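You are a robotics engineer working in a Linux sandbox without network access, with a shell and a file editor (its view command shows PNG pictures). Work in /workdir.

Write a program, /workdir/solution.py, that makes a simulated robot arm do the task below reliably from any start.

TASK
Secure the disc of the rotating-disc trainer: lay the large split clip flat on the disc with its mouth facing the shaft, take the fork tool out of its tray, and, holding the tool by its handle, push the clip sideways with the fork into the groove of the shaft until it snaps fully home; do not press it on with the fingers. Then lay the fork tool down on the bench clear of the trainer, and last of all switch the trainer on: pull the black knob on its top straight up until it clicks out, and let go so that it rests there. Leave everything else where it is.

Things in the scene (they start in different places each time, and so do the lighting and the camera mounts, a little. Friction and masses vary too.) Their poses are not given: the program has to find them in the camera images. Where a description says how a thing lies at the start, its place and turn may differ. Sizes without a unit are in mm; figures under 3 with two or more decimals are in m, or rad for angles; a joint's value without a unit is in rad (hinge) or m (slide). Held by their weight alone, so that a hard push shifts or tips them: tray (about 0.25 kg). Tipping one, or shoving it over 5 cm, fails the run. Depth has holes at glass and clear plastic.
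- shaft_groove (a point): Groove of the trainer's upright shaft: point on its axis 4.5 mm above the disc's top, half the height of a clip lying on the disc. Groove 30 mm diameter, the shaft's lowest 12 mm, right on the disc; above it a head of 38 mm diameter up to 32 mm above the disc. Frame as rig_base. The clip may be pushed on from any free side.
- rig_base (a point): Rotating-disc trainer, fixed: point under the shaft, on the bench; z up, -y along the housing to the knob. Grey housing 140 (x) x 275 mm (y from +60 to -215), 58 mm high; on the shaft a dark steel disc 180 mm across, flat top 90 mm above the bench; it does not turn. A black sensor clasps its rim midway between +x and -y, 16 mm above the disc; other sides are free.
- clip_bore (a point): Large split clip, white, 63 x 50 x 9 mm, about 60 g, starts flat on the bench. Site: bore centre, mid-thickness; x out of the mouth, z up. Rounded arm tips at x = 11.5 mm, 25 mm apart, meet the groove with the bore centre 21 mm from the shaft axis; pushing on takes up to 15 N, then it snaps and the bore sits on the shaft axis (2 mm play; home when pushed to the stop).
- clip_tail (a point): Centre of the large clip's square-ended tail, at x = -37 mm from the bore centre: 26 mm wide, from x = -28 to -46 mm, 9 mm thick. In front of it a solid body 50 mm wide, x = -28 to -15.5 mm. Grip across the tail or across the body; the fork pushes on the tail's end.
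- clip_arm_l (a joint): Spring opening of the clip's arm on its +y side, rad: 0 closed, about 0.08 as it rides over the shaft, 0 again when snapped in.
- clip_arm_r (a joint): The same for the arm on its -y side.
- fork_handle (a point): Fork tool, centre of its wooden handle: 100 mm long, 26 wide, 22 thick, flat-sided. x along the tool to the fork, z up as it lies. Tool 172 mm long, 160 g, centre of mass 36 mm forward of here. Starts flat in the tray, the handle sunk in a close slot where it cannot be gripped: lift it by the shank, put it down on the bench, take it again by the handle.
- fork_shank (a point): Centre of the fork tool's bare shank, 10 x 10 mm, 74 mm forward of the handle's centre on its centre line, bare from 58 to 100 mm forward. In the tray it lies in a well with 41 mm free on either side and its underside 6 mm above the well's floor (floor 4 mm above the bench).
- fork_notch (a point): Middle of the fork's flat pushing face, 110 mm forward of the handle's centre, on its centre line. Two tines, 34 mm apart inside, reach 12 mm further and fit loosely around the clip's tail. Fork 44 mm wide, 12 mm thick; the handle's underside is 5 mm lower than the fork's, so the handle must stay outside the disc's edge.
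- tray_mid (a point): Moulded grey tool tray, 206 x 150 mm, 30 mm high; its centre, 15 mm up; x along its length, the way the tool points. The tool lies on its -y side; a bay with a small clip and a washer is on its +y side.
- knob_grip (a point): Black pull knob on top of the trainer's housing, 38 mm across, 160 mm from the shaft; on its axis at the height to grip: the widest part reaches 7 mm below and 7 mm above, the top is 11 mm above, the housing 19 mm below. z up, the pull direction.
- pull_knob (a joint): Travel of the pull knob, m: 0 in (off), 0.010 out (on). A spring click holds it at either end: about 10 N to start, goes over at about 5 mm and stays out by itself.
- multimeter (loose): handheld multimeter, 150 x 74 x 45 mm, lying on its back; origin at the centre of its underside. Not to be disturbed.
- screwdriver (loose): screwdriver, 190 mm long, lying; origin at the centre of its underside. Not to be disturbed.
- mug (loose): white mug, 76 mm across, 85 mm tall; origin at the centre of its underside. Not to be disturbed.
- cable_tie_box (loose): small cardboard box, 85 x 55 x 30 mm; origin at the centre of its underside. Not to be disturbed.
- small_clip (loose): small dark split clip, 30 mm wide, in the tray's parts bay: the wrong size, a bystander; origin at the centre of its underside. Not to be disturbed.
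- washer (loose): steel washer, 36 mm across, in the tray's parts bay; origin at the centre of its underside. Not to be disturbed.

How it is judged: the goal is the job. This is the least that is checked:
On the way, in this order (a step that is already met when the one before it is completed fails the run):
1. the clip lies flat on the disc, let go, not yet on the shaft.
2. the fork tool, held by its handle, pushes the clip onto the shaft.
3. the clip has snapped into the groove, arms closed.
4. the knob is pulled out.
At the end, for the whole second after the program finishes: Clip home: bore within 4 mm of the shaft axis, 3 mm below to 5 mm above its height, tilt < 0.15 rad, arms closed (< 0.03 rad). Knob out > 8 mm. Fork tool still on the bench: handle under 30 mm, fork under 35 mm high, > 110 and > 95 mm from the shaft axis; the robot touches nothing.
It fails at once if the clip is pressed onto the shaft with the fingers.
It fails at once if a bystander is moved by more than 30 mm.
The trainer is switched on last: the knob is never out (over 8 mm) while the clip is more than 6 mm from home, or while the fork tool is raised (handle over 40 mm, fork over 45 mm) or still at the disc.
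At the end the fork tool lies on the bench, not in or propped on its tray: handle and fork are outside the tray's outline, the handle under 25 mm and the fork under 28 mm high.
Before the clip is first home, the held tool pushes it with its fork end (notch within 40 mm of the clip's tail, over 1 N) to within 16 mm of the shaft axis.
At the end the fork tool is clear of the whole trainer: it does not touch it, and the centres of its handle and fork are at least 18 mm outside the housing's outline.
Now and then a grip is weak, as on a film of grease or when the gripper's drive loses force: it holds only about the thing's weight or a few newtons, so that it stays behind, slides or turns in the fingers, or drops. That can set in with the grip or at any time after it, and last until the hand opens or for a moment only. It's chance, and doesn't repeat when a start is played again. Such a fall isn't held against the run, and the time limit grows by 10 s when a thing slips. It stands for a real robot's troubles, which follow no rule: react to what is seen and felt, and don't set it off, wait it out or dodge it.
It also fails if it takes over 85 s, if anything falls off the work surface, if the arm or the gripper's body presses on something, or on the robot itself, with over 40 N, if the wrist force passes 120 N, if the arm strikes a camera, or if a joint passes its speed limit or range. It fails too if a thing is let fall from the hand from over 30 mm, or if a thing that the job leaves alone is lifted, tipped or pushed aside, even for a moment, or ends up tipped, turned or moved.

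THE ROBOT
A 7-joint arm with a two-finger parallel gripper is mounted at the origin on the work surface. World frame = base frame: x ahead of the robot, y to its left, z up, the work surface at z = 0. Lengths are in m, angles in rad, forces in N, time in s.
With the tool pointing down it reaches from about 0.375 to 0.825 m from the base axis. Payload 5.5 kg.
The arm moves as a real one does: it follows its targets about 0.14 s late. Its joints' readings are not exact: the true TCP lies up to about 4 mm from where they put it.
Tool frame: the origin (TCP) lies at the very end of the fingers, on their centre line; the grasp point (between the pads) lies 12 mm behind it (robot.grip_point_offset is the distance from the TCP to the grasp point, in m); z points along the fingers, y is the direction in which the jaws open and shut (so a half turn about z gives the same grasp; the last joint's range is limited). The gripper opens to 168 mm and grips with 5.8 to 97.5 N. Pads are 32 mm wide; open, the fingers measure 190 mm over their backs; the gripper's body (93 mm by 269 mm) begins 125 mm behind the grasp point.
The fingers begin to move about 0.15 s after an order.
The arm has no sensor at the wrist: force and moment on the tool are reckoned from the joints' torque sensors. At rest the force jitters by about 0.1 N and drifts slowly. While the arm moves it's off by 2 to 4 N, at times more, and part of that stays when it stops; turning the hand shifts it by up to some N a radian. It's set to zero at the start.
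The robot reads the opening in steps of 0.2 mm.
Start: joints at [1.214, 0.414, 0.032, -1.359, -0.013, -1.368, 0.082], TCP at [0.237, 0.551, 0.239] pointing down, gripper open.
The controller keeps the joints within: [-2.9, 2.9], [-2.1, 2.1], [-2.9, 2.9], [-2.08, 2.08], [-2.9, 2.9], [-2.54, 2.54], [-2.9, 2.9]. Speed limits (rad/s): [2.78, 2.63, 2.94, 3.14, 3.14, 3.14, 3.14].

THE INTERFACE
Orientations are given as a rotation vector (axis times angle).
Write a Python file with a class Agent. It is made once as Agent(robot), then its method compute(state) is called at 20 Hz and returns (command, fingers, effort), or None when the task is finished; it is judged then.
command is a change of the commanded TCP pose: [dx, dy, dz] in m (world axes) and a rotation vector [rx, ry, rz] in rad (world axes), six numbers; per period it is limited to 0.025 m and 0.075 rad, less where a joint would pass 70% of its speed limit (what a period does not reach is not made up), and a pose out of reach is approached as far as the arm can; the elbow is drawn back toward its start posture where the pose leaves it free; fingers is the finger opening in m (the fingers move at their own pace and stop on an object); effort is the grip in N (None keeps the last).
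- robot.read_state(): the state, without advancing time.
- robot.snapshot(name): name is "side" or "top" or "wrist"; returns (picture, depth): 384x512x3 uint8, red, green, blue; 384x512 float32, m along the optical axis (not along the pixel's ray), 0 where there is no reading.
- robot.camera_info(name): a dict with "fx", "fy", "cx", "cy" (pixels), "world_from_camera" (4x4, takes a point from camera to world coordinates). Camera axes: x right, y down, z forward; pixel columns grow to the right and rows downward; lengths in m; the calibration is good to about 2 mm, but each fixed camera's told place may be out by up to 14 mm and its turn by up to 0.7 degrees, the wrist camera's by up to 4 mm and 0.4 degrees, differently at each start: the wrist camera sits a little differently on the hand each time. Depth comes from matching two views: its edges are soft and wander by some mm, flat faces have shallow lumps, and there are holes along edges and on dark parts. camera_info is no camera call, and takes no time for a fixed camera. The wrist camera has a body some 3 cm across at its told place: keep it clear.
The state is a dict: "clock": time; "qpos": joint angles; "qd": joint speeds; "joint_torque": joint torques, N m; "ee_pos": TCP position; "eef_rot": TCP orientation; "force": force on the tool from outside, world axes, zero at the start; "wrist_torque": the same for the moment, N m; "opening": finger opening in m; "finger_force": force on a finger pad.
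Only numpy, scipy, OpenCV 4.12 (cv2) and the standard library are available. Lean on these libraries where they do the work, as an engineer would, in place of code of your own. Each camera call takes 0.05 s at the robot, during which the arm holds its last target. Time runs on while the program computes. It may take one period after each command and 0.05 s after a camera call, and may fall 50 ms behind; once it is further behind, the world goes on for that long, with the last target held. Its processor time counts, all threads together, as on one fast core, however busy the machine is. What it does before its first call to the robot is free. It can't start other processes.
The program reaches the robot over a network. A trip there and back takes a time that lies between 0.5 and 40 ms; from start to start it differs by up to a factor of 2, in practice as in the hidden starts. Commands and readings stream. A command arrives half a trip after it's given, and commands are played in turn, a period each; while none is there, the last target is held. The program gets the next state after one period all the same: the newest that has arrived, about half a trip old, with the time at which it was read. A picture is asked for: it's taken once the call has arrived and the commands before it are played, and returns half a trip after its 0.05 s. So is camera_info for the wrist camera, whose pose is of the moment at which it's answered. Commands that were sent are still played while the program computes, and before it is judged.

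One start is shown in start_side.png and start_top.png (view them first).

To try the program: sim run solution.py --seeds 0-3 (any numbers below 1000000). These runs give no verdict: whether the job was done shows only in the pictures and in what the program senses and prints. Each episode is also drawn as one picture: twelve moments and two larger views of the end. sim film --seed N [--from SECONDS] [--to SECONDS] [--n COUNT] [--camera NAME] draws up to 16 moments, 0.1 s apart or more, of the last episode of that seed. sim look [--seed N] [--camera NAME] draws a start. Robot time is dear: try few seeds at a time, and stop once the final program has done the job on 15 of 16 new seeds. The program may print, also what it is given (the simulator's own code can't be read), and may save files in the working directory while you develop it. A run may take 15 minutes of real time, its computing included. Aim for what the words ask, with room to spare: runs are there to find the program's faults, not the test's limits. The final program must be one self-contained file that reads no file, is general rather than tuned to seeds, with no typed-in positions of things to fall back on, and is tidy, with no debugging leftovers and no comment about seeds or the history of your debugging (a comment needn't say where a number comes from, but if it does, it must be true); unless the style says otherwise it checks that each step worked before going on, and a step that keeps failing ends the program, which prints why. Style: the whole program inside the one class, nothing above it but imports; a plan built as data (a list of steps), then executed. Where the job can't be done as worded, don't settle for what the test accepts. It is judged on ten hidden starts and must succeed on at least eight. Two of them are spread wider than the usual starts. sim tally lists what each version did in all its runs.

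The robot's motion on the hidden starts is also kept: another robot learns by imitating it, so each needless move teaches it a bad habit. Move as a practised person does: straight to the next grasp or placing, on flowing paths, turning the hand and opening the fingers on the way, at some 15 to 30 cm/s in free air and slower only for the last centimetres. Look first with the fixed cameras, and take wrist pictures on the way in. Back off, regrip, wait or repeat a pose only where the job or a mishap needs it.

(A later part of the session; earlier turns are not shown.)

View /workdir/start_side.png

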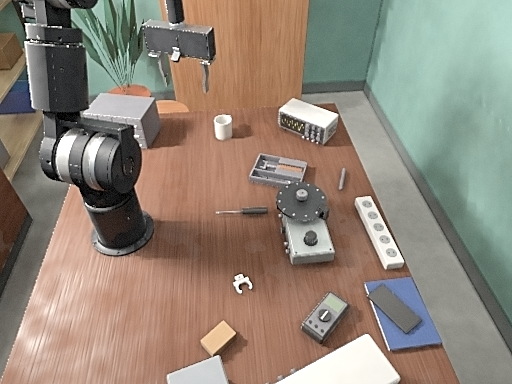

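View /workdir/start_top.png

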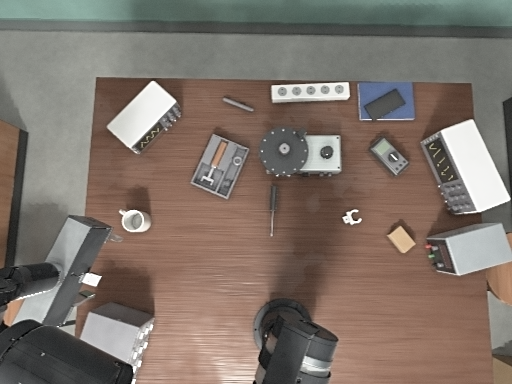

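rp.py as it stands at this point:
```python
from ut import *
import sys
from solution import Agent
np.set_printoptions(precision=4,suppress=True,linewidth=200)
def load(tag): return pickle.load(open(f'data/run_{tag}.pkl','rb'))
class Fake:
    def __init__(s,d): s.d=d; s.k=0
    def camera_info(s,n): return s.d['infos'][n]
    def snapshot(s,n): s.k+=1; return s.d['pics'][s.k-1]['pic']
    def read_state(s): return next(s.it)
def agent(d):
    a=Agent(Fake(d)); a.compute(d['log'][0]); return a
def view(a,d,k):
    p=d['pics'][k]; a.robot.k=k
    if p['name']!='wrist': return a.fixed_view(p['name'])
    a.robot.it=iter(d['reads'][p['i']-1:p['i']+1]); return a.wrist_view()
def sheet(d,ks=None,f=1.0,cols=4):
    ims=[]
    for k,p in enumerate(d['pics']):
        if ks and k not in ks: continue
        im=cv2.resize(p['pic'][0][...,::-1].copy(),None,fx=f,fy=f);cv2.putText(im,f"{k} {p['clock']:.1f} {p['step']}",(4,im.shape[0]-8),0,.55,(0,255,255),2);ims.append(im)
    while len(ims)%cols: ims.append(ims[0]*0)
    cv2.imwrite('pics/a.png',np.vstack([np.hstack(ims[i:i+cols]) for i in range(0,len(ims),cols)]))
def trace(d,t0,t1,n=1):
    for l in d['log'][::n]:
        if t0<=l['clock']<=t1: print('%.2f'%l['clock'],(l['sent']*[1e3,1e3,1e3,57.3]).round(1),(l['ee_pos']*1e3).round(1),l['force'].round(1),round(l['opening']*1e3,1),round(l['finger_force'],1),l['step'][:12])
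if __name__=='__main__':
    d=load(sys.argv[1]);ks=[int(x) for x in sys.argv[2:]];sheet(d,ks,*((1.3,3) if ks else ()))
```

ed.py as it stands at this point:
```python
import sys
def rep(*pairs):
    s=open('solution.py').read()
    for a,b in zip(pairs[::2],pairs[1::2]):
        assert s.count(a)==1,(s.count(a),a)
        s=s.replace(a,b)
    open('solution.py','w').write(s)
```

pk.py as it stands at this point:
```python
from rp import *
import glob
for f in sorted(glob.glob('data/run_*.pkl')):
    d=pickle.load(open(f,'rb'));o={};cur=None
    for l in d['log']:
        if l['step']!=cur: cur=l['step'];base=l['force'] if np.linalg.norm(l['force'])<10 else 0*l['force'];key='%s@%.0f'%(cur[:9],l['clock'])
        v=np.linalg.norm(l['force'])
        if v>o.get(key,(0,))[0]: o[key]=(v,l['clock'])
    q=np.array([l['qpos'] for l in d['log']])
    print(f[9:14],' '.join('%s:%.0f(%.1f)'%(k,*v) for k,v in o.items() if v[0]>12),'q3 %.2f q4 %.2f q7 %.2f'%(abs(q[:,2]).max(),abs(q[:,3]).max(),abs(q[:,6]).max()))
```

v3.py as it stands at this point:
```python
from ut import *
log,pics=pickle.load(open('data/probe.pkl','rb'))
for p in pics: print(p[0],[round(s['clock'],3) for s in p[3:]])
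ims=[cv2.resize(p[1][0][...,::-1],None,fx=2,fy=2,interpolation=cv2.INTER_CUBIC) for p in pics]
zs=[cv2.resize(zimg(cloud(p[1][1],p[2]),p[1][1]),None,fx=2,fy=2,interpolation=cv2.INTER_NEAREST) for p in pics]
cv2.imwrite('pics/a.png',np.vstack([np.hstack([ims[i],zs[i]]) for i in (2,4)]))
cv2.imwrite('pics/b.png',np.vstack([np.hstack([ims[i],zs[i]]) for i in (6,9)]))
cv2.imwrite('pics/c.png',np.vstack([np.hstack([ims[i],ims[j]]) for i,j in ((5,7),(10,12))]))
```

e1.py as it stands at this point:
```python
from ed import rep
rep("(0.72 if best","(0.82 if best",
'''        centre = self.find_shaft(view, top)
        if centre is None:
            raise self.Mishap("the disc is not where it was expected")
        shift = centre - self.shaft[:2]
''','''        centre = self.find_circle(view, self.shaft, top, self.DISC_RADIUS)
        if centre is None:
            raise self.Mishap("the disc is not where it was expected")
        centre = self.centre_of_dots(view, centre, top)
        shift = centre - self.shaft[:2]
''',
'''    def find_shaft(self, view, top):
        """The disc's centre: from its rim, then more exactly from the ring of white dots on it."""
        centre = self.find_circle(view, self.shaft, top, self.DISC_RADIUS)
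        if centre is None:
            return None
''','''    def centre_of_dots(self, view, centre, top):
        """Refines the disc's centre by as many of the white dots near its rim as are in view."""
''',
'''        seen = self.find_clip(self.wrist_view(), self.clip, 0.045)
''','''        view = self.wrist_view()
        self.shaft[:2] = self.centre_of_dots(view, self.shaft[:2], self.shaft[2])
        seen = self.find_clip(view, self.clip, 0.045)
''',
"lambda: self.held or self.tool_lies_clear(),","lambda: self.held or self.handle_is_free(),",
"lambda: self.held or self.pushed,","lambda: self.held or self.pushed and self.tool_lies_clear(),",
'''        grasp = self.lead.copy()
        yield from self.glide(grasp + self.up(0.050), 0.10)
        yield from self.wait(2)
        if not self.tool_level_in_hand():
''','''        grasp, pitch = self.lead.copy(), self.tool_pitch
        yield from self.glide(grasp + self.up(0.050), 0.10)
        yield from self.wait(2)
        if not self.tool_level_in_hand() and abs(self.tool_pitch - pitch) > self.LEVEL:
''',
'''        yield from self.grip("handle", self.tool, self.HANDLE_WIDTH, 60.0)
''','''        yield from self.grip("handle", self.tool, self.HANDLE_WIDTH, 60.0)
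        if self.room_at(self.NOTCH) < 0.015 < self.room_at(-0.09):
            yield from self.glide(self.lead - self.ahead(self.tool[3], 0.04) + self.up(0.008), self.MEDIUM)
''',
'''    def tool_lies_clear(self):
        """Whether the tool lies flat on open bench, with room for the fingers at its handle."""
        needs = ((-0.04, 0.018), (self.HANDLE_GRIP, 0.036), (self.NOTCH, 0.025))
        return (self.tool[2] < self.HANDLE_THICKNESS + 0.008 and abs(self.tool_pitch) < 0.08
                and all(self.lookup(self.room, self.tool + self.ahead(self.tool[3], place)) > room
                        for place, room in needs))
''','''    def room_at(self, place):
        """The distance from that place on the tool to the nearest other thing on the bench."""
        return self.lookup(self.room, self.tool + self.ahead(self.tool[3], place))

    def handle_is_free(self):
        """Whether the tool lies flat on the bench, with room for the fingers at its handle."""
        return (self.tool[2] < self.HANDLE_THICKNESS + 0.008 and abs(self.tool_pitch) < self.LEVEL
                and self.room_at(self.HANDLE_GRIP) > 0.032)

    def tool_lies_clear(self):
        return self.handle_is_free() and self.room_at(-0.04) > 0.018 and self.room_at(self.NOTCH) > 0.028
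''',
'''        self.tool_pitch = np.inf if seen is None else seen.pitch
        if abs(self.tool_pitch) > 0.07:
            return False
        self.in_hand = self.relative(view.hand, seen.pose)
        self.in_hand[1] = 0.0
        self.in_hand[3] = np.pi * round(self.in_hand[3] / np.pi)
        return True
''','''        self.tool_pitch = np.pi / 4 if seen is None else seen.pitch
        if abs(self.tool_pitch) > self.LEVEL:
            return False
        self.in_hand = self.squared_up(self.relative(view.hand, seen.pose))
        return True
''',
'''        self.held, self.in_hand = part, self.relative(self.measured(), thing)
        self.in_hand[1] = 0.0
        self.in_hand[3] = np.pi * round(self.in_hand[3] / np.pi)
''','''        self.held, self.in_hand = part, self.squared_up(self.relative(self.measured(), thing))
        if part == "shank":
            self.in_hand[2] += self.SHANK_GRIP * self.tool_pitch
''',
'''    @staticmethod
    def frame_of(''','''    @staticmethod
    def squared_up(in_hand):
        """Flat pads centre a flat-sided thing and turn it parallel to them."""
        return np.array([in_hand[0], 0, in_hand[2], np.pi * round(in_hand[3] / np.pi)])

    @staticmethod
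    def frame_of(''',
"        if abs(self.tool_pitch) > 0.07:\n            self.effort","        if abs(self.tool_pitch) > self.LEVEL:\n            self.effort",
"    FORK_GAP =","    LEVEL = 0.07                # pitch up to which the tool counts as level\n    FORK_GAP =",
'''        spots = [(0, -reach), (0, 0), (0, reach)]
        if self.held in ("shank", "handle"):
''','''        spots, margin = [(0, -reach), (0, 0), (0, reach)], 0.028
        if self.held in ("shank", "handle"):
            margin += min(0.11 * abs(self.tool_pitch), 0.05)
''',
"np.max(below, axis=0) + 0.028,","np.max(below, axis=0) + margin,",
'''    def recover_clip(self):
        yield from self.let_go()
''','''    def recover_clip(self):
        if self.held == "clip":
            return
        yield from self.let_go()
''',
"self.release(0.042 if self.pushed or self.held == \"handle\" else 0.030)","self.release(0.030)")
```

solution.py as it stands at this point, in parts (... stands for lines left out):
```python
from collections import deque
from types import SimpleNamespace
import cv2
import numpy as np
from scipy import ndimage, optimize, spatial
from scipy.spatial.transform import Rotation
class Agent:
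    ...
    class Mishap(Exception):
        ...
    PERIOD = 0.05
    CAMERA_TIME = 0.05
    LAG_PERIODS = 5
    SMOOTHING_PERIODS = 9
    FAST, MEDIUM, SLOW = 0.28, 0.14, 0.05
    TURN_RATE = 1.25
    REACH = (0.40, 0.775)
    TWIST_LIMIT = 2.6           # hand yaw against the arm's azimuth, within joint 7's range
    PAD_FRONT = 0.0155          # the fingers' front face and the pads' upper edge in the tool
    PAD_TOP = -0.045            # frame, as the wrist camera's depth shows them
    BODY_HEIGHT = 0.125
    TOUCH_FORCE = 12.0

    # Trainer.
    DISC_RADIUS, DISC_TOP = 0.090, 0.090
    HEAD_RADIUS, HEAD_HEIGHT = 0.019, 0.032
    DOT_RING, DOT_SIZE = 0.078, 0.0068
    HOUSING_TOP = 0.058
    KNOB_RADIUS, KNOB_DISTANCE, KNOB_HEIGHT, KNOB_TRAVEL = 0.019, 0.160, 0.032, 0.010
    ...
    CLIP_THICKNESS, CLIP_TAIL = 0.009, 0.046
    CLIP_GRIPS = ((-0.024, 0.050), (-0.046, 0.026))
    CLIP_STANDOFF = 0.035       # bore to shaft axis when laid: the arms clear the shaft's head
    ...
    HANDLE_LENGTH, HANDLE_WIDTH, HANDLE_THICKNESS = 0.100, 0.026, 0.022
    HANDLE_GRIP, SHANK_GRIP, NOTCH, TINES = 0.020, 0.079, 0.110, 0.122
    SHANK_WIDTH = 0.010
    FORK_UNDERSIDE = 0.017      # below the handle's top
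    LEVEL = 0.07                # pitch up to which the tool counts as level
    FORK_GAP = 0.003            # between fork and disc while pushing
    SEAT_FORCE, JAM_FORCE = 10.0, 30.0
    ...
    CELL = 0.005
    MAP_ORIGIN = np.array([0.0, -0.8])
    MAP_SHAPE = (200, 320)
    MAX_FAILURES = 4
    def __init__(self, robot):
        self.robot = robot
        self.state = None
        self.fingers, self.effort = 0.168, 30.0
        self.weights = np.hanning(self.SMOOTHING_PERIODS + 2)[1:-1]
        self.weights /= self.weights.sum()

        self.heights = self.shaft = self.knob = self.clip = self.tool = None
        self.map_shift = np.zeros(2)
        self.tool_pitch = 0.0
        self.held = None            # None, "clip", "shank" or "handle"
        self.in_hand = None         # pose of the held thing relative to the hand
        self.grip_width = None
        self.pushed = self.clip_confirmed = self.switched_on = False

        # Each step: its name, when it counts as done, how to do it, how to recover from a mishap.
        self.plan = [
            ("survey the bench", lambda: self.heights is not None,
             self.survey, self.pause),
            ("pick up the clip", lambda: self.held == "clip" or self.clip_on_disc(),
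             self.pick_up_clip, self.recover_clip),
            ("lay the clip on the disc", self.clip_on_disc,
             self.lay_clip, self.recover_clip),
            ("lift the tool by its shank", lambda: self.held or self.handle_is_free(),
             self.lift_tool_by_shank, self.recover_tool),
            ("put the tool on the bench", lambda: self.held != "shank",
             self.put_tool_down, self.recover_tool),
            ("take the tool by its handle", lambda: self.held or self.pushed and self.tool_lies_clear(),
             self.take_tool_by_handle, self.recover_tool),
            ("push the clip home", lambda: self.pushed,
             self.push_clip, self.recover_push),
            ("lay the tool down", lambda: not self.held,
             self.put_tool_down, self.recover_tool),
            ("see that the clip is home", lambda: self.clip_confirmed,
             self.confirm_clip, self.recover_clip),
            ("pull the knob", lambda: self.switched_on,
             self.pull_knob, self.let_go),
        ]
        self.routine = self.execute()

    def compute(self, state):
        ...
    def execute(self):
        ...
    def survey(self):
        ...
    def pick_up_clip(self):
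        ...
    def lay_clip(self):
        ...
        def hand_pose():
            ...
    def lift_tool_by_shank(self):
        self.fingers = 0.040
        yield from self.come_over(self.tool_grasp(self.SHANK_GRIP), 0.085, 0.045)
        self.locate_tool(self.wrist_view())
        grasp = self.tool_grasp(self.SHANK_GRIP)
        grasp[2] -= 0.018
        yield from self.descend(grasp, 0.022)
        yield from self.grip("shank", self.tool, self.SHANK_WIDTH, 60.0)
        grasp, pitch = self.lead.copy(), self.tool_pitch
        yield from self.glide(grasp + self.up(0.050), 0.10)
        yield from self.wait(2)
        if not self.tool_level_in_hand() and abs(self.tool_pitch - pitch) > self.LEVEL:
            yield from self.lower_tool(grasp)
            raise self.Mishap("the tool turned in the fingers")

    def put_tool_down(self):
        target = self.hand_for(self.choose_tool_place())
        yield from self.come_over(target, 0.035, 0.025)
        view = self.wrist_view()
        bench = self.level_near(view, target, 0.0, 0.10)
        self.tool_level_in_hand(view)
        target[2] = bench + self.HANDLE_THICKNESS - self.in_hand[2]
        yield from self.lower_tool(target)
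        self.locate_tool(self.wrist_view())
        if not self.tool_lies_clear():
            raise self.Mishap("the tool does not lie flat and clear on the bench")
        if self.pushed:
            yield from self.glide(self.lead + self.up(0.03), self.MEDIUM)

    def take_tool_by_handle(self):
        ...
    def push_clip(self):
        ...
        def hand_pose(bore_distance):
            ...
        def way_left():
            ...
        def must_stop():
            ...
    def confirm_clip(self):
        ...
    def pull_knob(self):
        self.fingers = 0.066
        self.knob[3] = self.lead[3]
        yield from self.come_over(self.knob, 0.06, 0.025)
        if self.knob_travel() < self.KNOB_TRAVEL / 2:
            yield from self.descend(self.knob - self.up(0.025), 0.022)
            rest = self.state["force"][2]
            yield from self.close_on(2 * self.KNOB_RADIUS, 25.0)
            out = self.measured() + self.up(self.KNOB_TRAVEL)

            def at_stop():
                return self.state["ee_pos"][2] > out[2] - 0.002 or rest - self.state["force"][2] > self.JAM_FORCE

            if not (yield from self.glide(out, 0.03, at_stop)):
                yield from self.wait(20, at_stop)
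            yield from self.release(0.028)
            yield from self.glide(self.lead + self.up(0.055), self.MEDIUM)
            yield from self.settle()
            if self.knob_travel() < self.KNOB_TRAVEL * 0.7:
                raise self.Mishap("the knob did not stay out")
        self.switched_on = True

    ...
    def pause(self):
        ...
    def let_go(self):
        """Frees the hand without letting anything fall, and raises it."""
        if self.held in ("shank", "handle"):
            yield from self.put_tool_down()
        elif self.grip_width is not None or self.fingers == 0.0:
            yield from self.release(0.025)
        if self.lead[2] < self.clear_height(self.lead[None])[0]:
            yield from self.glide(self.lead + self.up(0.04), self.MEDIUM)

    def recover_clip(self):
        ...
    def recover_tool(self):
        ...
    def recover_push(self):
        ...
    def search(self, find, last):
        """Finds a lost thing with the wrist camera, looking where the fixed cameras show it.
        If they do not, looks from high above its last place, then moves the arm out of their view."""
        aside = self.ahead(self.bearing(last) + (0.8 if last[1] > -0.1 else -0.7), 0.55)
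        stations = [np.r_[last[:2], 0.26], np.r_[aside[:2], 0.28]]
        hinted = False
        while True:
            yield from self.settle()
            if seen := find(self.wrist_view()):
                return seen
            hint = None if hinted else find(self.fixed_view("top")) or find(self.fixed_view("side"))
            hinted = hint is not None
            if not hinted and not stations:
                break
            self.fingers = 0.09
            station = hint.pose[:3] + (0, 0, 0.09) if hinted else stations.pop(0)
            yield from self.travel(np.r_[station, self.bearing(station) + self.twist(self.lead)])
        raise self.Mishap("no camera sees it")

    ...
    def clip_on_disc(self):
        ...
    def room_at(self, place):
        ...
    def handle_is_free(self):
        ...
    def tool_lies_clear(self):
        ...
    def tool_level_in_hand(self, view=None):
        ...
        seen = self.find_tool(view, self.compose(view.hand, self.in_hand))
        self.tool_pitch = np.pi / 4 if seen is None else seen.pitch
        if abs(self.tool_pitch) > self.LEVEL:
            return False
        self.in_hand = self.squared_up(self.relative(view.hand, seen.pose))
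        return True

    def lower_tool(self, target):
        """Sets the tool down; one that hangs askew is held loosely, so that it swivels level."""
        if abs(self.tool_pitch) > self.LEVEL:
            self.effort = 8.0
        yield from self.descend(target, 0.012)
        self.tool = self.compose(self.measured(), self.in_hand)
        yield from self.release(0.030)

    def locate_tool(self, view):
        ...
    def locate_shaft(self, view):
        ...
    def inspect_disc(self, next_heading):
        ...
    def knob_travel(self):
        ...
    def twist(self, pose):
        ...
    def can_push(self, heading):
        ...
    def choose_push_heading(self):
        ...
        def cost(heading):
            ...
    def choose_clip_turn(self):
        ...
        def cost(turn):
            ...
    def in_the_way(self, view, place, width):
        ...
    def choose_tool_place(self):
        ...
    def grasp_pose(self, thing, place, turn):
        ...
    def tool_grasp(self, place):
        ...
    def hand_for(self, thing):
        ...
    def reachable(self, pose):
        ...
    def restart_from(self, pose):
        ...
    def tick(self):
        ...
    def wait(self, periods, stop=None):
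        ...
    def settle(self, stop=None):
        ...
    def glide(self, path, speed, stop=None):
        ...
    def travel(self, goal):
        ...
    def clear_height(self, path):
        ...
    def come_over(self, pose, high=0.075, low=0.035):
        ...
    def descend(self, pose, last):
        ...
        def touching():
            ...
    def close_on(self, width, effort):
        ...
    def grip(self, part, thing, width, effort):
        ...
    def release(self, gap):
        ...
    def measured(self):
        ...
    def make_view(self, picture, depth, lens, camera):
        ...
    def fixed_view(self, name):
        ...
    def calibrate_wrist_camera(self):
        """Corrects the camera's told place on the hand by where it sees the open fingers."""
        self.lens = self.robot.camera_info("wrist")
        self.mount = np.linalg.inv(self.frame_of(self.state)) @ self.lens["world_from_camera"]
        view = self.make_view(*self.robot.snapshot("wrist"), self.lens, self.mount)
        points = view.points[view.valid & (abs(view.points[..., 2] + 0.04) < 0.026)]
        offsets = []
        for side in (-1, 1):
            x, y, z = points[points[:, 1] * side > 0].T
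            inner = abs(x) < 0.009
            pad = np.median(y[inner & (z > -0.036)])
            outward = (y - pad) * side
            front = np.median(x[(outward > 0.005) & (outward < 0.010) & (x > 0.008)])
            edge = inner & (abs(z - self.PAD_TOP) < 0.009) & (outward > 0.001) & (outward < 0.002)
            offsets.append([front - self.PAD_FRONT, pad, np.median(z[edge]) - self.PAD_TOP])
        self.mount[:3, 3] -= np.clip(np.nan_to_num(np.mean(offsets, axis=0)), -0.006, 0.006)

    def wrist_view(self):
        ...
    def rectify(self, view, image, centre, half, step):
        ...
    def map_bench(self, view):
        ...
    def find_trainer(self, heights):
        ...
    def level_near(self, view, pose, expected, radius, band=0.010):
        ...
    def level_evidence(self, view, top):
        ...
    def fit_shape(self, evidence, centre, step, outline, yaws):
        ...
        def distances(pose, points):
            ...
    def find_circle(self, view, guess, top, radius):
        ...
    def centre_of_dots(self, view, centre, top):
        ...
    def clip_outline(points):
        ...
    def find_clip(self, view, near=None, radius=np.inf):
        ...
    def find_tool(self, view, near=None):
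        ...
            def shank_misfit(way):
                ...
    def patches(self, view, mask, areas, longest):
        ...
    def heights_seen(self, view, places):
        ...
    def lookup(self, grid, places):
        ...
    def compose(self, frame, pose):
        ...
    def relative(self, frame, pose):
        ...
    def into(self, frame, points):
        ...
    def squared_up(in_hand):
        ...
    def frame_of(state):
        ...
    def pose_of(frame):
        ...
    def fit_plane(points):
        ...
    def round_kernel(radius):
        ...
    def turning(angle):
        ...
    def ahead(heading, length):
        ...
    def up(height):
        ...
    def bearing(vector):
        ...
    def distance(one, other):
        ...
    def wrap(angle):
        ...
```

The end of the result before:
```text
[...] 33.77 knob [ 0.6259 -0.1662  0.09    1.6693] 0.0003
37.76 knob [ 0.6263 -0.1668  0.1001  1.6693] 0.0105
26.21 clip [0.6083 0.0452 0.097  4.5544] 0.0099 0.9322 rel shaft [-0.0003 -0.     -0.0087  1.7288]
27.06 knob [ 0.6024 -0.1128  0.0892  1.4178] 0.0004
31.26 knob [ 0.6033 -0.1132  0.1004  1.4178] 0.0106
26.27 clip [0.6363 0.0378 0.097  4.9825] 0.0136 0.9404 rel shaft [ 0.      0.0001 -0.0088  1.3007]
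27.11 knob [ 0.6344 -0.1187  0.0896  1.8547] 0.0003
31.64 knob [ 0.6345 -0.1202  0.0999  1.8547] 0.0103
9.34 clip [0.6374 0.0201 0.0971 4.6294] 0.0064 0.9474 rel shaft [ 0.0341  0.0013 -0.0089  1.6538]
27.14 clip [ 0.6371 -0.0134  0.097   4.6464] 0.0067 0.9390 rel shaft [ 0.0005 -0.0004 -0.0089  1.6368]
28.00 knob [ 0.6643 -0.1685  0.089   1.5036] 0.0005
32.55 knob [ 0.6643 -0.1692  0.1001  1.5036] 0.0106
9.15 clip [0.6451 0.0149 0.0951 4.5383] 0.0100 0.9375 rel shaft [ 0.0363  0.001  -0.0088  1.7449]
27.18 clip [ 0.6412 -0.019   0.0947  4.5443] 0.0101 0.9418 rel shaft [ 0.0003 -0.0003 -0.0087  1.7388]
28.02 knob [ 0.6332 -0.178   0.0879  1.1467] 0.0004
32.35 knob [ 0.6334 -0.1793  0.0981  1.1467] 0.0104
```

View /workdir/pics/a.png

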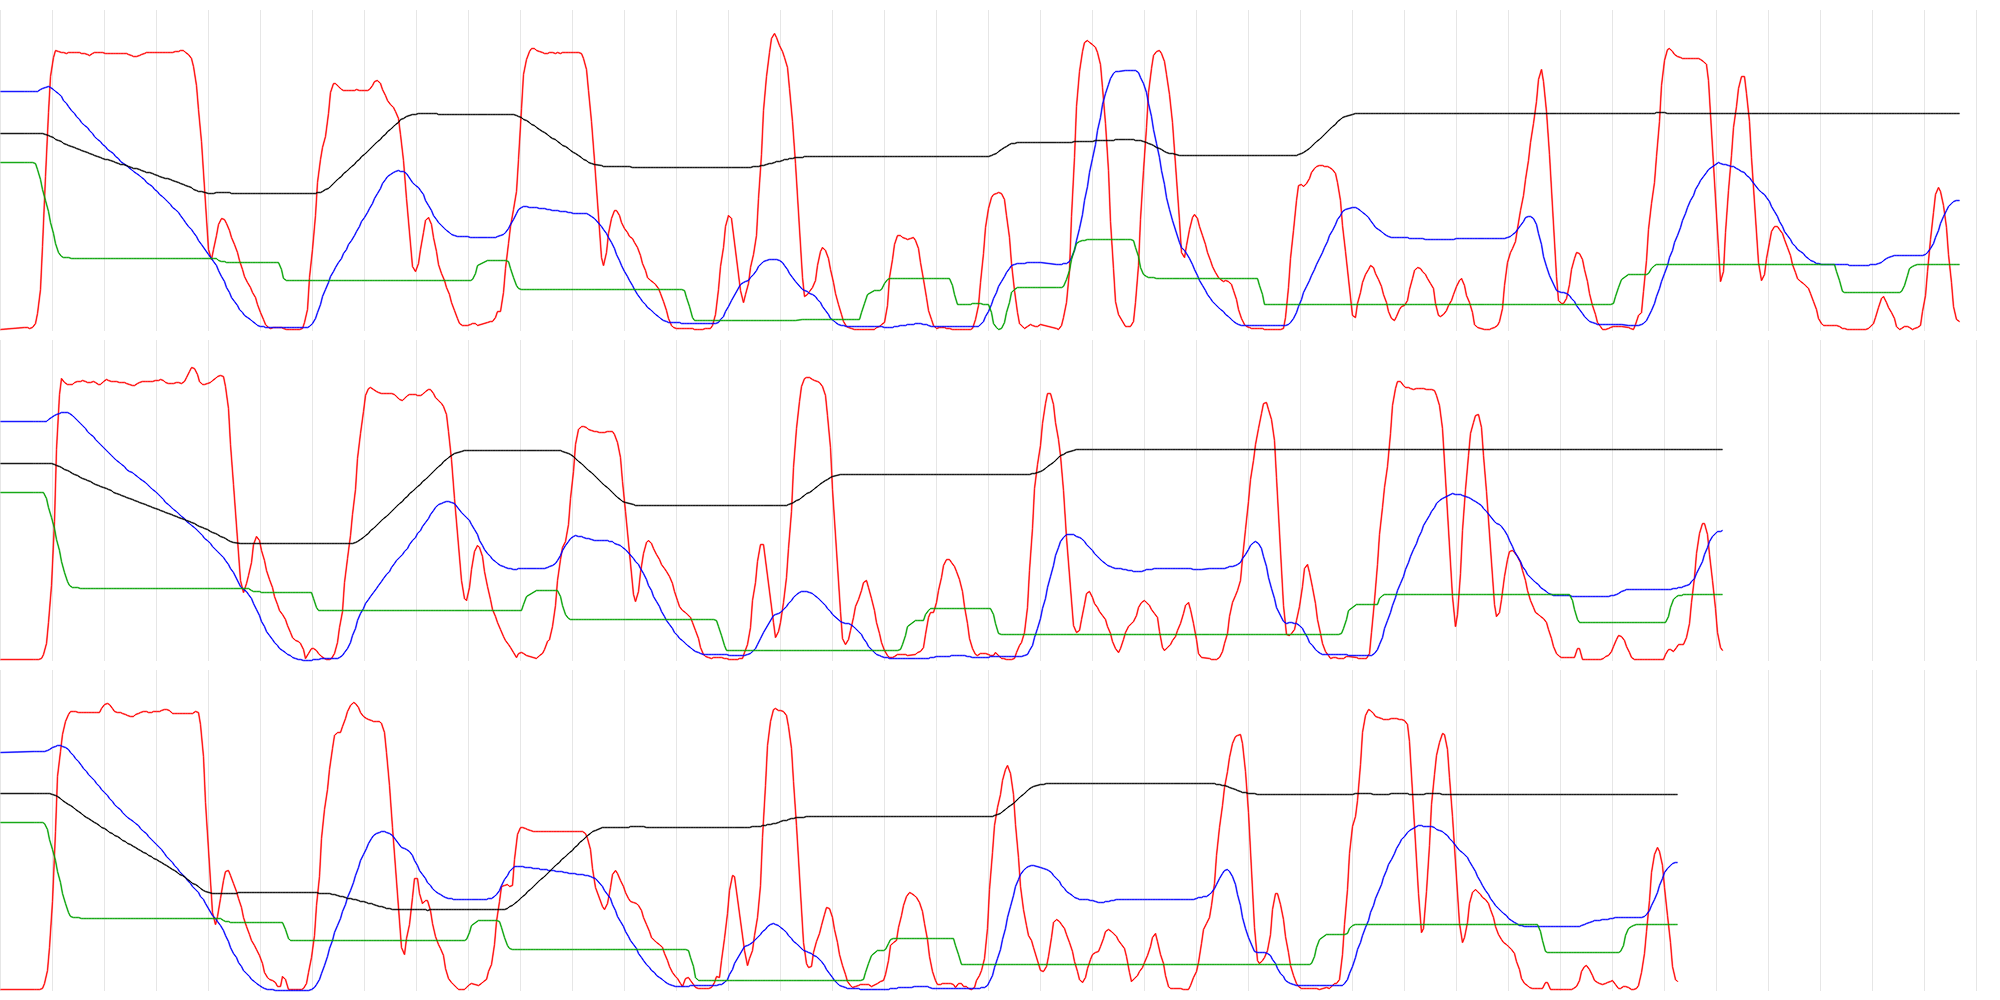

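```bash
cd /workdir; cat > t4.py <<'E'
from rp import *
import glob
seen=set();ims=[]
for f in sorted(glob.glob('data/run_*.pkl')+glob.glob('old/run_*.pkl')):
    if f[-9:] in seen: continue
    seen.add(f[-9:])
    d=pickle.load(open(f,'rb'));a=agent(d)
    X=np.linalg.inv(Tof(d['log'][0]))@d['infos']['wrist']['world_from_camera']
    off=(a.mount-X)[:3,3]*1000
    v=a.make_view(*d['pics'][1]['pic'],a.lens,a.mount);P=v.points*1000
    b=P[345:360,60:450].reshape(-1,3);b=b[v.valid[345:360,60:450].ravel()]
    steps=[]
    for s in(-1,1):
        q=P[v.valid&(P[...,1]*s>70)&(abs(P[...,0])<9)&(abs(P[...,2]+42)<20)];steps.append(q)
    v2=view(a,d,2);bench=a.level_near(v2,a.clip,0,.06)
    v3=view(a,d,4);disc=a.level_near(v3,a.shaft,.09,.08)
    c=P[v.valid&(P[...,2]<-60)&(P[...,2]>-110)&(abs(P[...,0])<9)]
    print(f,off.round(1),'bench %.1f disc %.1f'%(bench*1000,disc*1000),'body',np.median(b,0).round(1),'pad gap %.1f'%(np.median(steps[1][steps[1][:,2]>-36,1])-np.median(steps[0][steps[0][:,2]>-36,1])))
    im=np.zeros((420,200,3),np.uint8)
    for q,c in zip(steps,((0,255,0),(0,0,255))):
        for y,z in zip(abs(q[:,1]),q[:,2]):
            u,w=int((y-80)*15),int((z+62)*10)
            if 0<=u<200 and 0<=w<420: im[w,u]|=np.array(c,np.uint8)
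    im[170]=120;cv2.putText(im,f[-9:-4],(90,400),0,.6,(255,255,255));ims.append(im)
ims=(ims+[ims[0]*0]*8)[:16]
cv2.imwrite('pics/a.png',np.vstack([np.hstack(ims[:8]),np.hstack(ims[8:])]))
d=load('66235');L=d['log'];print([(round(x['clock'],1),round(y['clock']-x['clock'],2)) for x,y in zip(L,L[1:]) if y['clock']-x['clock']>.07])
E
python3 t4.py; sed -n '/19\.[0-9]* >> R/,+9p' data/run_66235.txt
```

View /workdir/pics/a.png

```text
data/run_23869.pkl [ 1.8 -0.5 -0.4] bench -1.8 disc 88.6 body [  29.7   16.  -158.7] pad gap 167.6
data/run_26566.pkl [0.6 1.4 1.3] bench -2.2 disc 88.0 body [  29.6   15.9 -158.8] pad gap 167.1
data/run_50049.pkl [ 2.5 -1.5 -0.6] bench -1.0 disc 88.6 body [  29.5   10.3 -157.8] pad gap 167.3
data/run_66235.pkl [ 0.  -1.   2.6] bench -1.0 disc 88.6 body [  29.8   12.6 -158.5] pad gap 166.9
data/run_66702.pkl [-1.5  0.9  2.2] bench -0.9 disc 88.9 body [  29.7   14.5 -160.8] pad gap 167.6
data/run_73464.pkl [-0.6 -2.   2.2] bench -1.3 disc 88.4 body [  29.1   10.9 -158.8] pad gap 167.1
data/run_78367.pkl [-0.4 -1.5  0.3] bench -1.1 disc 88.7 body [  29.2   12.6 -160.5] pad gap 167.7
data/run_98913.pkl [ 1.9  3.1 -0. ] bench -3.4 disc 86.5 body [  29.7   17.  -158.2] pad gap 167.5
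old/run_15520.pkl [-0.8 -0.  -3.8] bench -2.2 disc 88.3 body [  29.9   14.4 -166.2] pad gap 168.1
old/run_32868.pkl [-3.4 -0.6 -1.9] bench -1.8 disc 88.7 body [  29.3   13.  -167.2] pad gap 167.1
old/run_44473.pkl [-0.1  1.1  1. ] bench -0.5 disc 89.4 body [  29.9   14.  -160.5] pad gap 166.7
old/run_56432.pkl [ 2.5 -0.6 -1. ] bench -2.1 disc 88.1 body [  29.3   13.3 -158. ] pad gap 167.7
old/run_87935.pkl [-0.1  0.1  1. ] bench -1.6 disc 88.4 body [  29.9   12.8 -160.5] pad gap 167.8
[(0.0, 0.47), (3.9, 0.13), (7.8, 0.13), (9.2, 0.18), (11.4, 0.13), (14.1, 0.18), (15.3, 0.13), (16.7, 0.13), (20.0, 0.3), (21.5, 0.13), (22.5, 0.13), (25.9, 0.13), (28.4, 0.13), (29.8, 0.13), (31.2, 0.13), (32.9, 0.18), (33.7, 0.13)]
19.06 >> R:recover_push
20.09 tool None
20.09 tool None
20.09 tool None
21.59 tool [ 0.5489  0.2636  0.02   -2.5326] 0.0034 in hand [-0.0028  0.003  -0.2387  2.7491]
21.59 >> take the tool by its handle
22.62 tool [ 0.5505  0.2641  0.0206 -2.538 ] 0.0097 in hand [ 0.0195 -0.0021 -0.0827  3.1025]
24.43 gripped 0.0257 [ 0.0197  0.      0.0164 -3.1416] err [-0.0001  0.0006  0.0004 -0.0011]
24.68 >> push the clip home
25.96 tool [0.5989 0.2036 0.1372 4.7626] 0.0050 in hand [ 0.0203 -0.0001  0.0161 -3.1305]
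```

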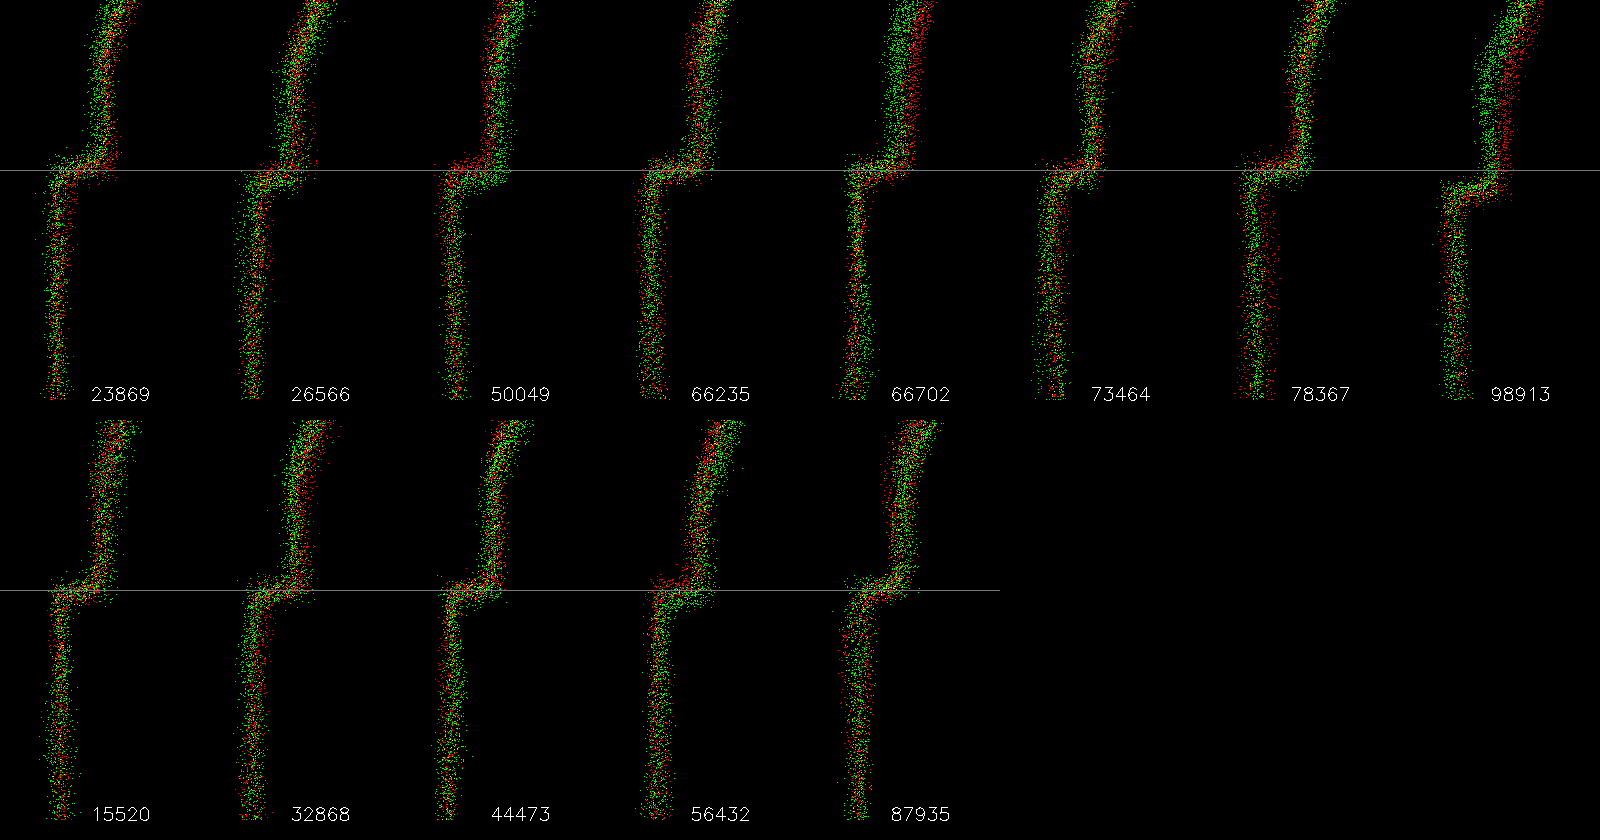

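```bash
cd /workdir; cat > e1.py <<'E'
from ed import rep
rep('''            edge = inner & (abs(z - self.PAD_TOP) < 0.009) & (outward > 0.001) & (outward < 0.002)
            offsets.append([front - self.PAD_FRONT, pad, np.median(z[edge]) - self.PAD_TOP])
''','''            edge = inner & (abs(z - self.PAD_TOP) < 0.010) & (abs(outward) < 0.005)
            behind_pad = outward[edge] > self.PAD_THICKNESS / 2
            shift = min(np.arange(-0.006, 0.006, 0.0002),
                        key=lambda shift: np.count_nonzero(behind_pad != (z[edge] < self.PAD_TOP + shift)))
            offsets.append([front - self.PAD_FRONT, pad, shift])
''',
'''    PAD_FRONT = 0.0155          # the fingers' front face and the pads' upper edge in the tool
    PAD_TOP = -0.045            # frame, as the wrist camera's depth shows them
''','''    PAD_FRONT = 0.0155          # the fingers' front face and the pads' upper edge in the tool
    PAD_TOP = -0.0455           # frame, as the wrist camera's depth shows them
    PAD_THICKNESS = 0.003
''',
'''        hinted = False
        while True:
''','''        hinted, self.fingers = False, 0.09
        while True:
''',
"            self.fingers = 0.09\n            station","            station",
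'''self.state["ee_pos"][2] > out[2] - 0.002 or rest''','''self.state["ee_pos"][2] > out[2] - 0.003 or rest''',
'''self.glide(out, 0.03, at_stop)):
                yield from self.wait(20, at_stop)''','''self.glide(out + self.up(0.0015), 0.03, at_stop)):
                yield from self.wait(self.SMOOTHING_PERIODS + self.LAG_PERIODS, at_stop)''',
"self.lower_tool(grasp)","self.lower_tool(grasp, 0.030)","self.lower_tool(target)\n","self.lower_tool(target, 0.042)\n",
"def lower_tool(self, target):","def lower_tool(self, target, gap):","self.release(0.030)","self.release(gap)")
E
python3 e1.py; python3 t4.py | head -13; python3 -c "
from rp import *
d=load('66235');trace(d,5.2,6.0,2);print([(k,p['clock']) for k,p in enumerate(d['pics'])][8:14]);sheet(d,[9,10,11],1.3,3)"
```

View /workdir/pics/a.png

```text
data/run_23869.pkl [ 1.8 -0.5 -1. ] bench -1.3 disc 89.2 body [  29.7   16.  -159.3] pad gap 167.6
data/run_26566.pkl [0.6 1.4 0.3] bench -1.2 disc 89.0 body [  29.6   15.9 -159.8] pad gap 167.1
data/run_50049.pkl [ 2.5 -1.5 -0.8] bench -0.8 disc 88.8 body [  29.5   10.3 -158. ] pad gap 167.3
data/run_66235.pkl [ 0.  -1.   2.1] bench -0.4 disc 89.2 body [  29.8   12.6 -159. ] pad gap 166.9
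data/run_66702.pkl [-1.5  0.9  1.8] bench -0.5 disc 89.4 body [  29.7   14.5 -161.2] pad gap 167.5
data/run_73464.pkl [-0.6 -2.   1.6] bench -0.7 disc 89.0 body [  29.1   10.9 -159.3] pad gap 167.2
data/run_78367.pkl [-0.4 -1.5 -0.1] bench -0.7 disc 89.1 body [  29.2   12.6 -160.9] pad gap 167.6
data/run_98913.pkl [ 1.9  3.1 -2.3] bench -1.1 disc 88.8 body [  29.7   17.  -160.5] pad gap 167.6
old/run_15520.pkl [-0.8 -0.  -4. ] bench -2.1 disc 88.5 body [  29.9   14.4 -166.4] pad gap 168.1
old/run_32868.pkl [-3.4 -0.6 -2.4] bench -1.3 disc 89.2 body [  29.3   13.  -167.7] pad gap 167.1
old/run_44473.pkl [-0.1  1.1  0.7] bench -0.2 disc 89.7 body [  29.9   14.  -160.9] pad gap 166.6
old/run_56432.pkl [ 2.5 -0.6 -1.6] bench -1.5 disc 88.7 body [  29.3   13.3 -158.6] pad gap 167.7
old/run_87935.pkl [-0.1  0.1  0.6] bench -1.2 disc 88.8 body [  29.9   12.8 -160.9] pad gap 167.8
5.21 [ 394.1 -226.8    1.9  -18.9] [ 394.4 -226.6    2.6] [ 0.3 -4.   0.3] 68.0 0.0 pick up the 
5.31 [ 394.1 -226.8    1.9  -18.9] [ 394.5 -226.4    2.4] [ 0.1 -3.9  0.4] 68.0 0.0 pick up the 
5.41 [ 394.1 -226.8    1.9  -18.9] [ 394.5 -226.3    2.3] [-0.1 -3.5  0.6] 60.6 0.0 pick up the 
5.51 [ 394.1 -226.8    1.9  -18.9] [ 394.5 -226.2    2.2] [-0.6 -4.3  5.3] 49.4 25.0 pick up the 
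5.61 [ 394.1 -226.8    2.   -18.9] [ 394.5 -226.2    2.1] [-0.8 -3.7 10.4] 49.4 25.0 pick up the 
5.71 [ 394.1 -226.8    3.9  -18.9] [ 394.5 -226.2    2.1] [-0.7 -2.6 14.8] 49.4 25.0 pick up the 
5.81 [ 394.2 -226.8   10.3  -18.9] [ 394.4 -226.2    2.1] [ 0.2 -0.6 17.1] 49.4 25.0 lay the clip
5.91 [ 395.  -225.7   22.   -18.5] [ 394.4 -226.8    2.5] [ 2.1 -4.2 -0.7] 49.4 25.0 lay the clip
[(8, 16.675), (9, 20.0083), (10, 20.0917), (11, 20.0917), (12, 21.5083), (13, 22.5417)]
```

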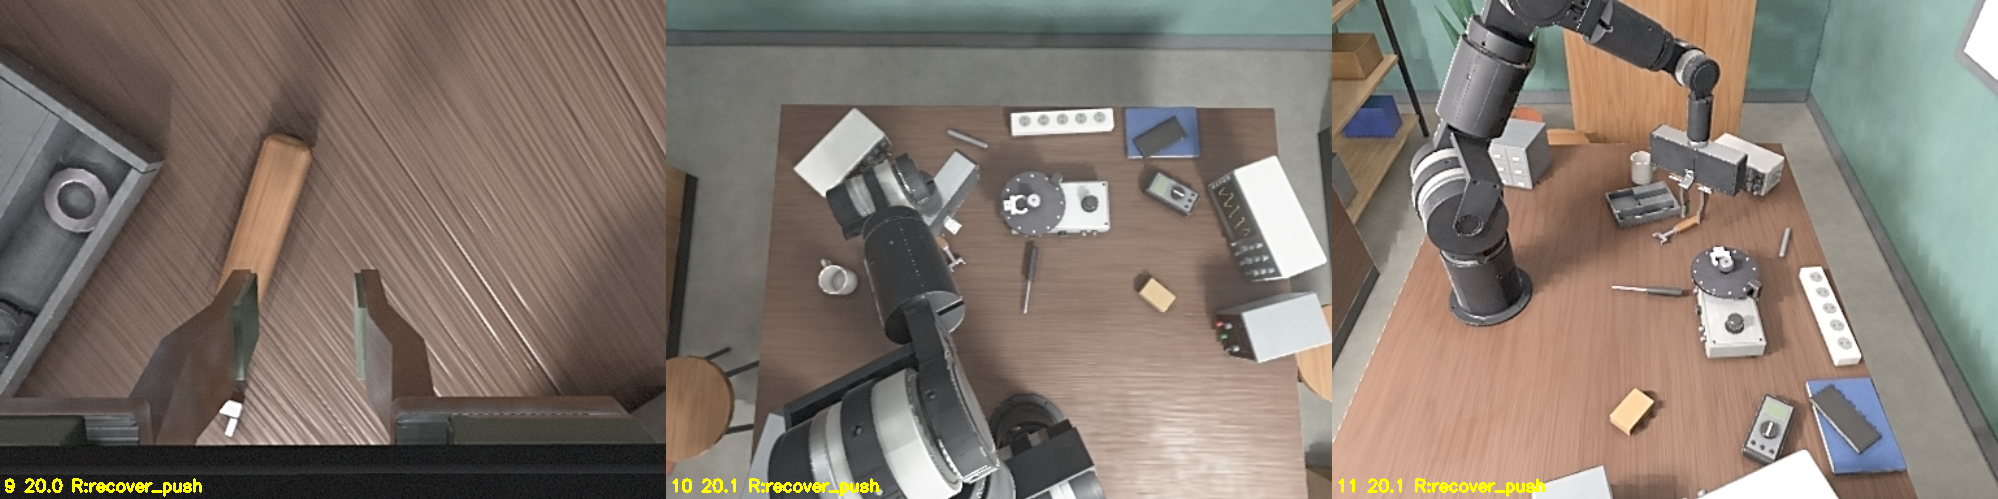

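```bash
cd /workdir; cat > e1.py <<'E'
from ed import rep
rep('''        if self.lead[2] < self.clear_height(self.lead[None])[0]:
            yield from self.glide(self.lead + self.up(0.04), self.MEDIUM)
''','''        rise = max(self.clear_height(self.lead[None])[0], 0.06) - self.lead[2]
        yield from self.glide(self.lead + self.up(max(rise, 0)), self.MEDIUM)
        yield from self.wait(3)
''')
E
python3 e1.py
cat > inj_tail.py <<'E'

_Dbg = Agent
class Agent(_Dbg):
    def compute(s, st):
        if not hasattr(s,'_inj'): s._inj=None; s._t0=None; s._over=False; s._weak=False
        if s._weak: st=dict(st,finger_force=s.effort)
        r=super().compute(st)
        if r is None: return r
        tag='%05d'%(int(abs(s._infos['top']['world_from_camera'][0,3])*1e7)%100000)
        step,delay,kind=CASES.get(tag,('none',0,''))
        if s._over or not s._step.startswith(step) and s._t0 is None: return r
        if s._t0 is None: s._t0=st['clock']; print('inject',step,delay,kind)
        t=st['clock']-s._t0-delay
        if t<0: return r
        if kind=='drop':
            if not hasattr(s,'_w'): s._w=st['opening']
            if t>0.3: s._over=True
            return r[0],s._w+0.010,r[2]
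        if r[1]>0 and s._weak: s._over=True; s._weak=False; return r
        if r[1]>0: return r
        s._weak=True
        return r[0],r[1],5.8
E
cat > inj.sh <<'E'
cat solution.py dbg_tail.py cases.py inj_tail.py > dbg.py; sim run dbg.py --seeds $1 | grep -v drawn
E
cat > cases.py <<'E'

CASES={'26566':('lay the clip',0.6,'drop'),'78367':('lay the clip',1.2,'drop'),'98913':('lift the tool',0,'weak'),'50049':('put the tool',0.2,'drop'),
'66702':('push the',1.0,'weak'),'73464':('push the',1.9,'drop'),'23869':('lay the tool',0.0,'drop')}
E
mv data/run_* old/; sh inj.sh 8-14; python3 pk.py
```

```text
seed 8: ran (41.06 s, 0.75 s of it while the program computed)
  peaks (forces smoothed over 0.04 s; joint_speed as a share of its limit): {'wrist_N': 34.62, 'joint_speed': 0.49}
  printed:
    inject lay the clip 0.6 drop
    7.6 s, lay the clip on the disc: it slipped out of the fingers
    Done after 39.7 s.
    tag 26566
seed 9: ran (38.67 s, 0.63 s of it while the program computed)
  peaks (forces smoothed over 0.04 s; joint_speed as a share of its limit): {'wrist_N': 23.47, 'joint_speed': 0.48}
  printed:
    inject lay the clip 1.2 drop
    7.7 s, lay the clip on the disc: it slipped out of the fingers
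    Done after 37.2 s.
    tag 78367
seed 10: ran (33.41 s, 0.78 s of it while the program computed)
  peaks (forces smoothed over 0.04 s; joint_speed as a share of its limit): {'wrist_N': 17.94, 'joint_speed': 0.38}
  printed:
    inject lift the tool 0 weak
    Done after 32.0 s.
    tag 98913
seed 11: ran (40.23 s, 0.45 s of it while the program computed)
  peaks (forces smoothed over 0.04 s; joint_speed as a share of its limit): {'wrist_N': 21.35, 'joint_speed': 0.51}
  printed:
    inject put the tool 0.2 drop
    15.7 s, put the tool on the bench: it slipped out of the fingers
    Done after 38.9 s.
    tag 50049
seed 12: ran (50.89 s, 0.7 s of it while the program computed)
  peaks (forces smoothed over 0.04 s; joint_speed as a share of its limit): {'wrist_N': 75.83, 'joint_speed': 0.49}
  printed:
    inject push the 1.0 weak
    21.4 s, push the clip home: it slipped out of the fingers
    29.8 s, push the clip home: the fork did not get the clip to its stop
    39.4 s, push the clip home: the fork did not get the clip to its stop
    Done after 49.5 s.
    tag 66702
seed 13: ran (47.68 s, 0.57 s of it while the program computed)
  peaks (forces smoothed over 0.04 s; joint_speed as a share of its limit): {'wrist_N': 57.83, 'joint_speed': 0.43}
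  printed:
    inject push the 1.9 drop
    21.1 s, push the clip home: it slipped out of the fingers
    27.5 s, push the clip home: the fork did not get the clip to its stop
    Done after 46.3 s.
    tag 73464
seed 14: ran (38.96 s, 0.43 s of it while the program computed)
  peaks (forces smoothed over 0.04 s; joint_speed as a share of its limit): {'wrist_N': 20.78, 'joint_speed': 0.47}
  printed:
    inject lay the tool 0.0 drop
    23.7 s, lay the tool down: it slipped out of the fingers
    Done after 37.6 s.
    tag 23869
7 run
23869 push the @18:21(22.7) put the t@29:26(29.0) pull the @33:16(35.9) q3 0.43 q4 1.88 q7 1.90
26566 pick up t@11:12(13.3) lift the @17:17(21.0) push the @26:19(30.2) pull the @35:35(37.8) q3 0.47 q4 1.82 q7 1.61
50049 lay the c@6:22(9.8) push the @26:19(29.8) pull the @34:22(37.1) q3 0.48 q4 1.85 q7 1.75
66702 push the @18:13(20.2) push the @27:56(29.4) R:recover@30:83(31.4) push the @36:45(39.0) R:recover@39:17(41.2) pull the @44:20(47.6) q3 0.60 q4 1.85 q7 1.96
73464 push the @25:60(27.1) R:recover@28:25(29.2) push the @33:25(37.0) pull the @41:36(44.4) q3 0.60 q4 1.88 q7 2.19
78367 pick up t@9:25(11.9) lay the c@12:16(12.0) push the @24:18(27.8) pull the @32:18(35.4) q3 0.59 q4 1.89 q7 1.81
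98913 push the @19:18(22.7) pull the @27:19(30.2) q3 0.54 q4 1.86 q7 1.82
```

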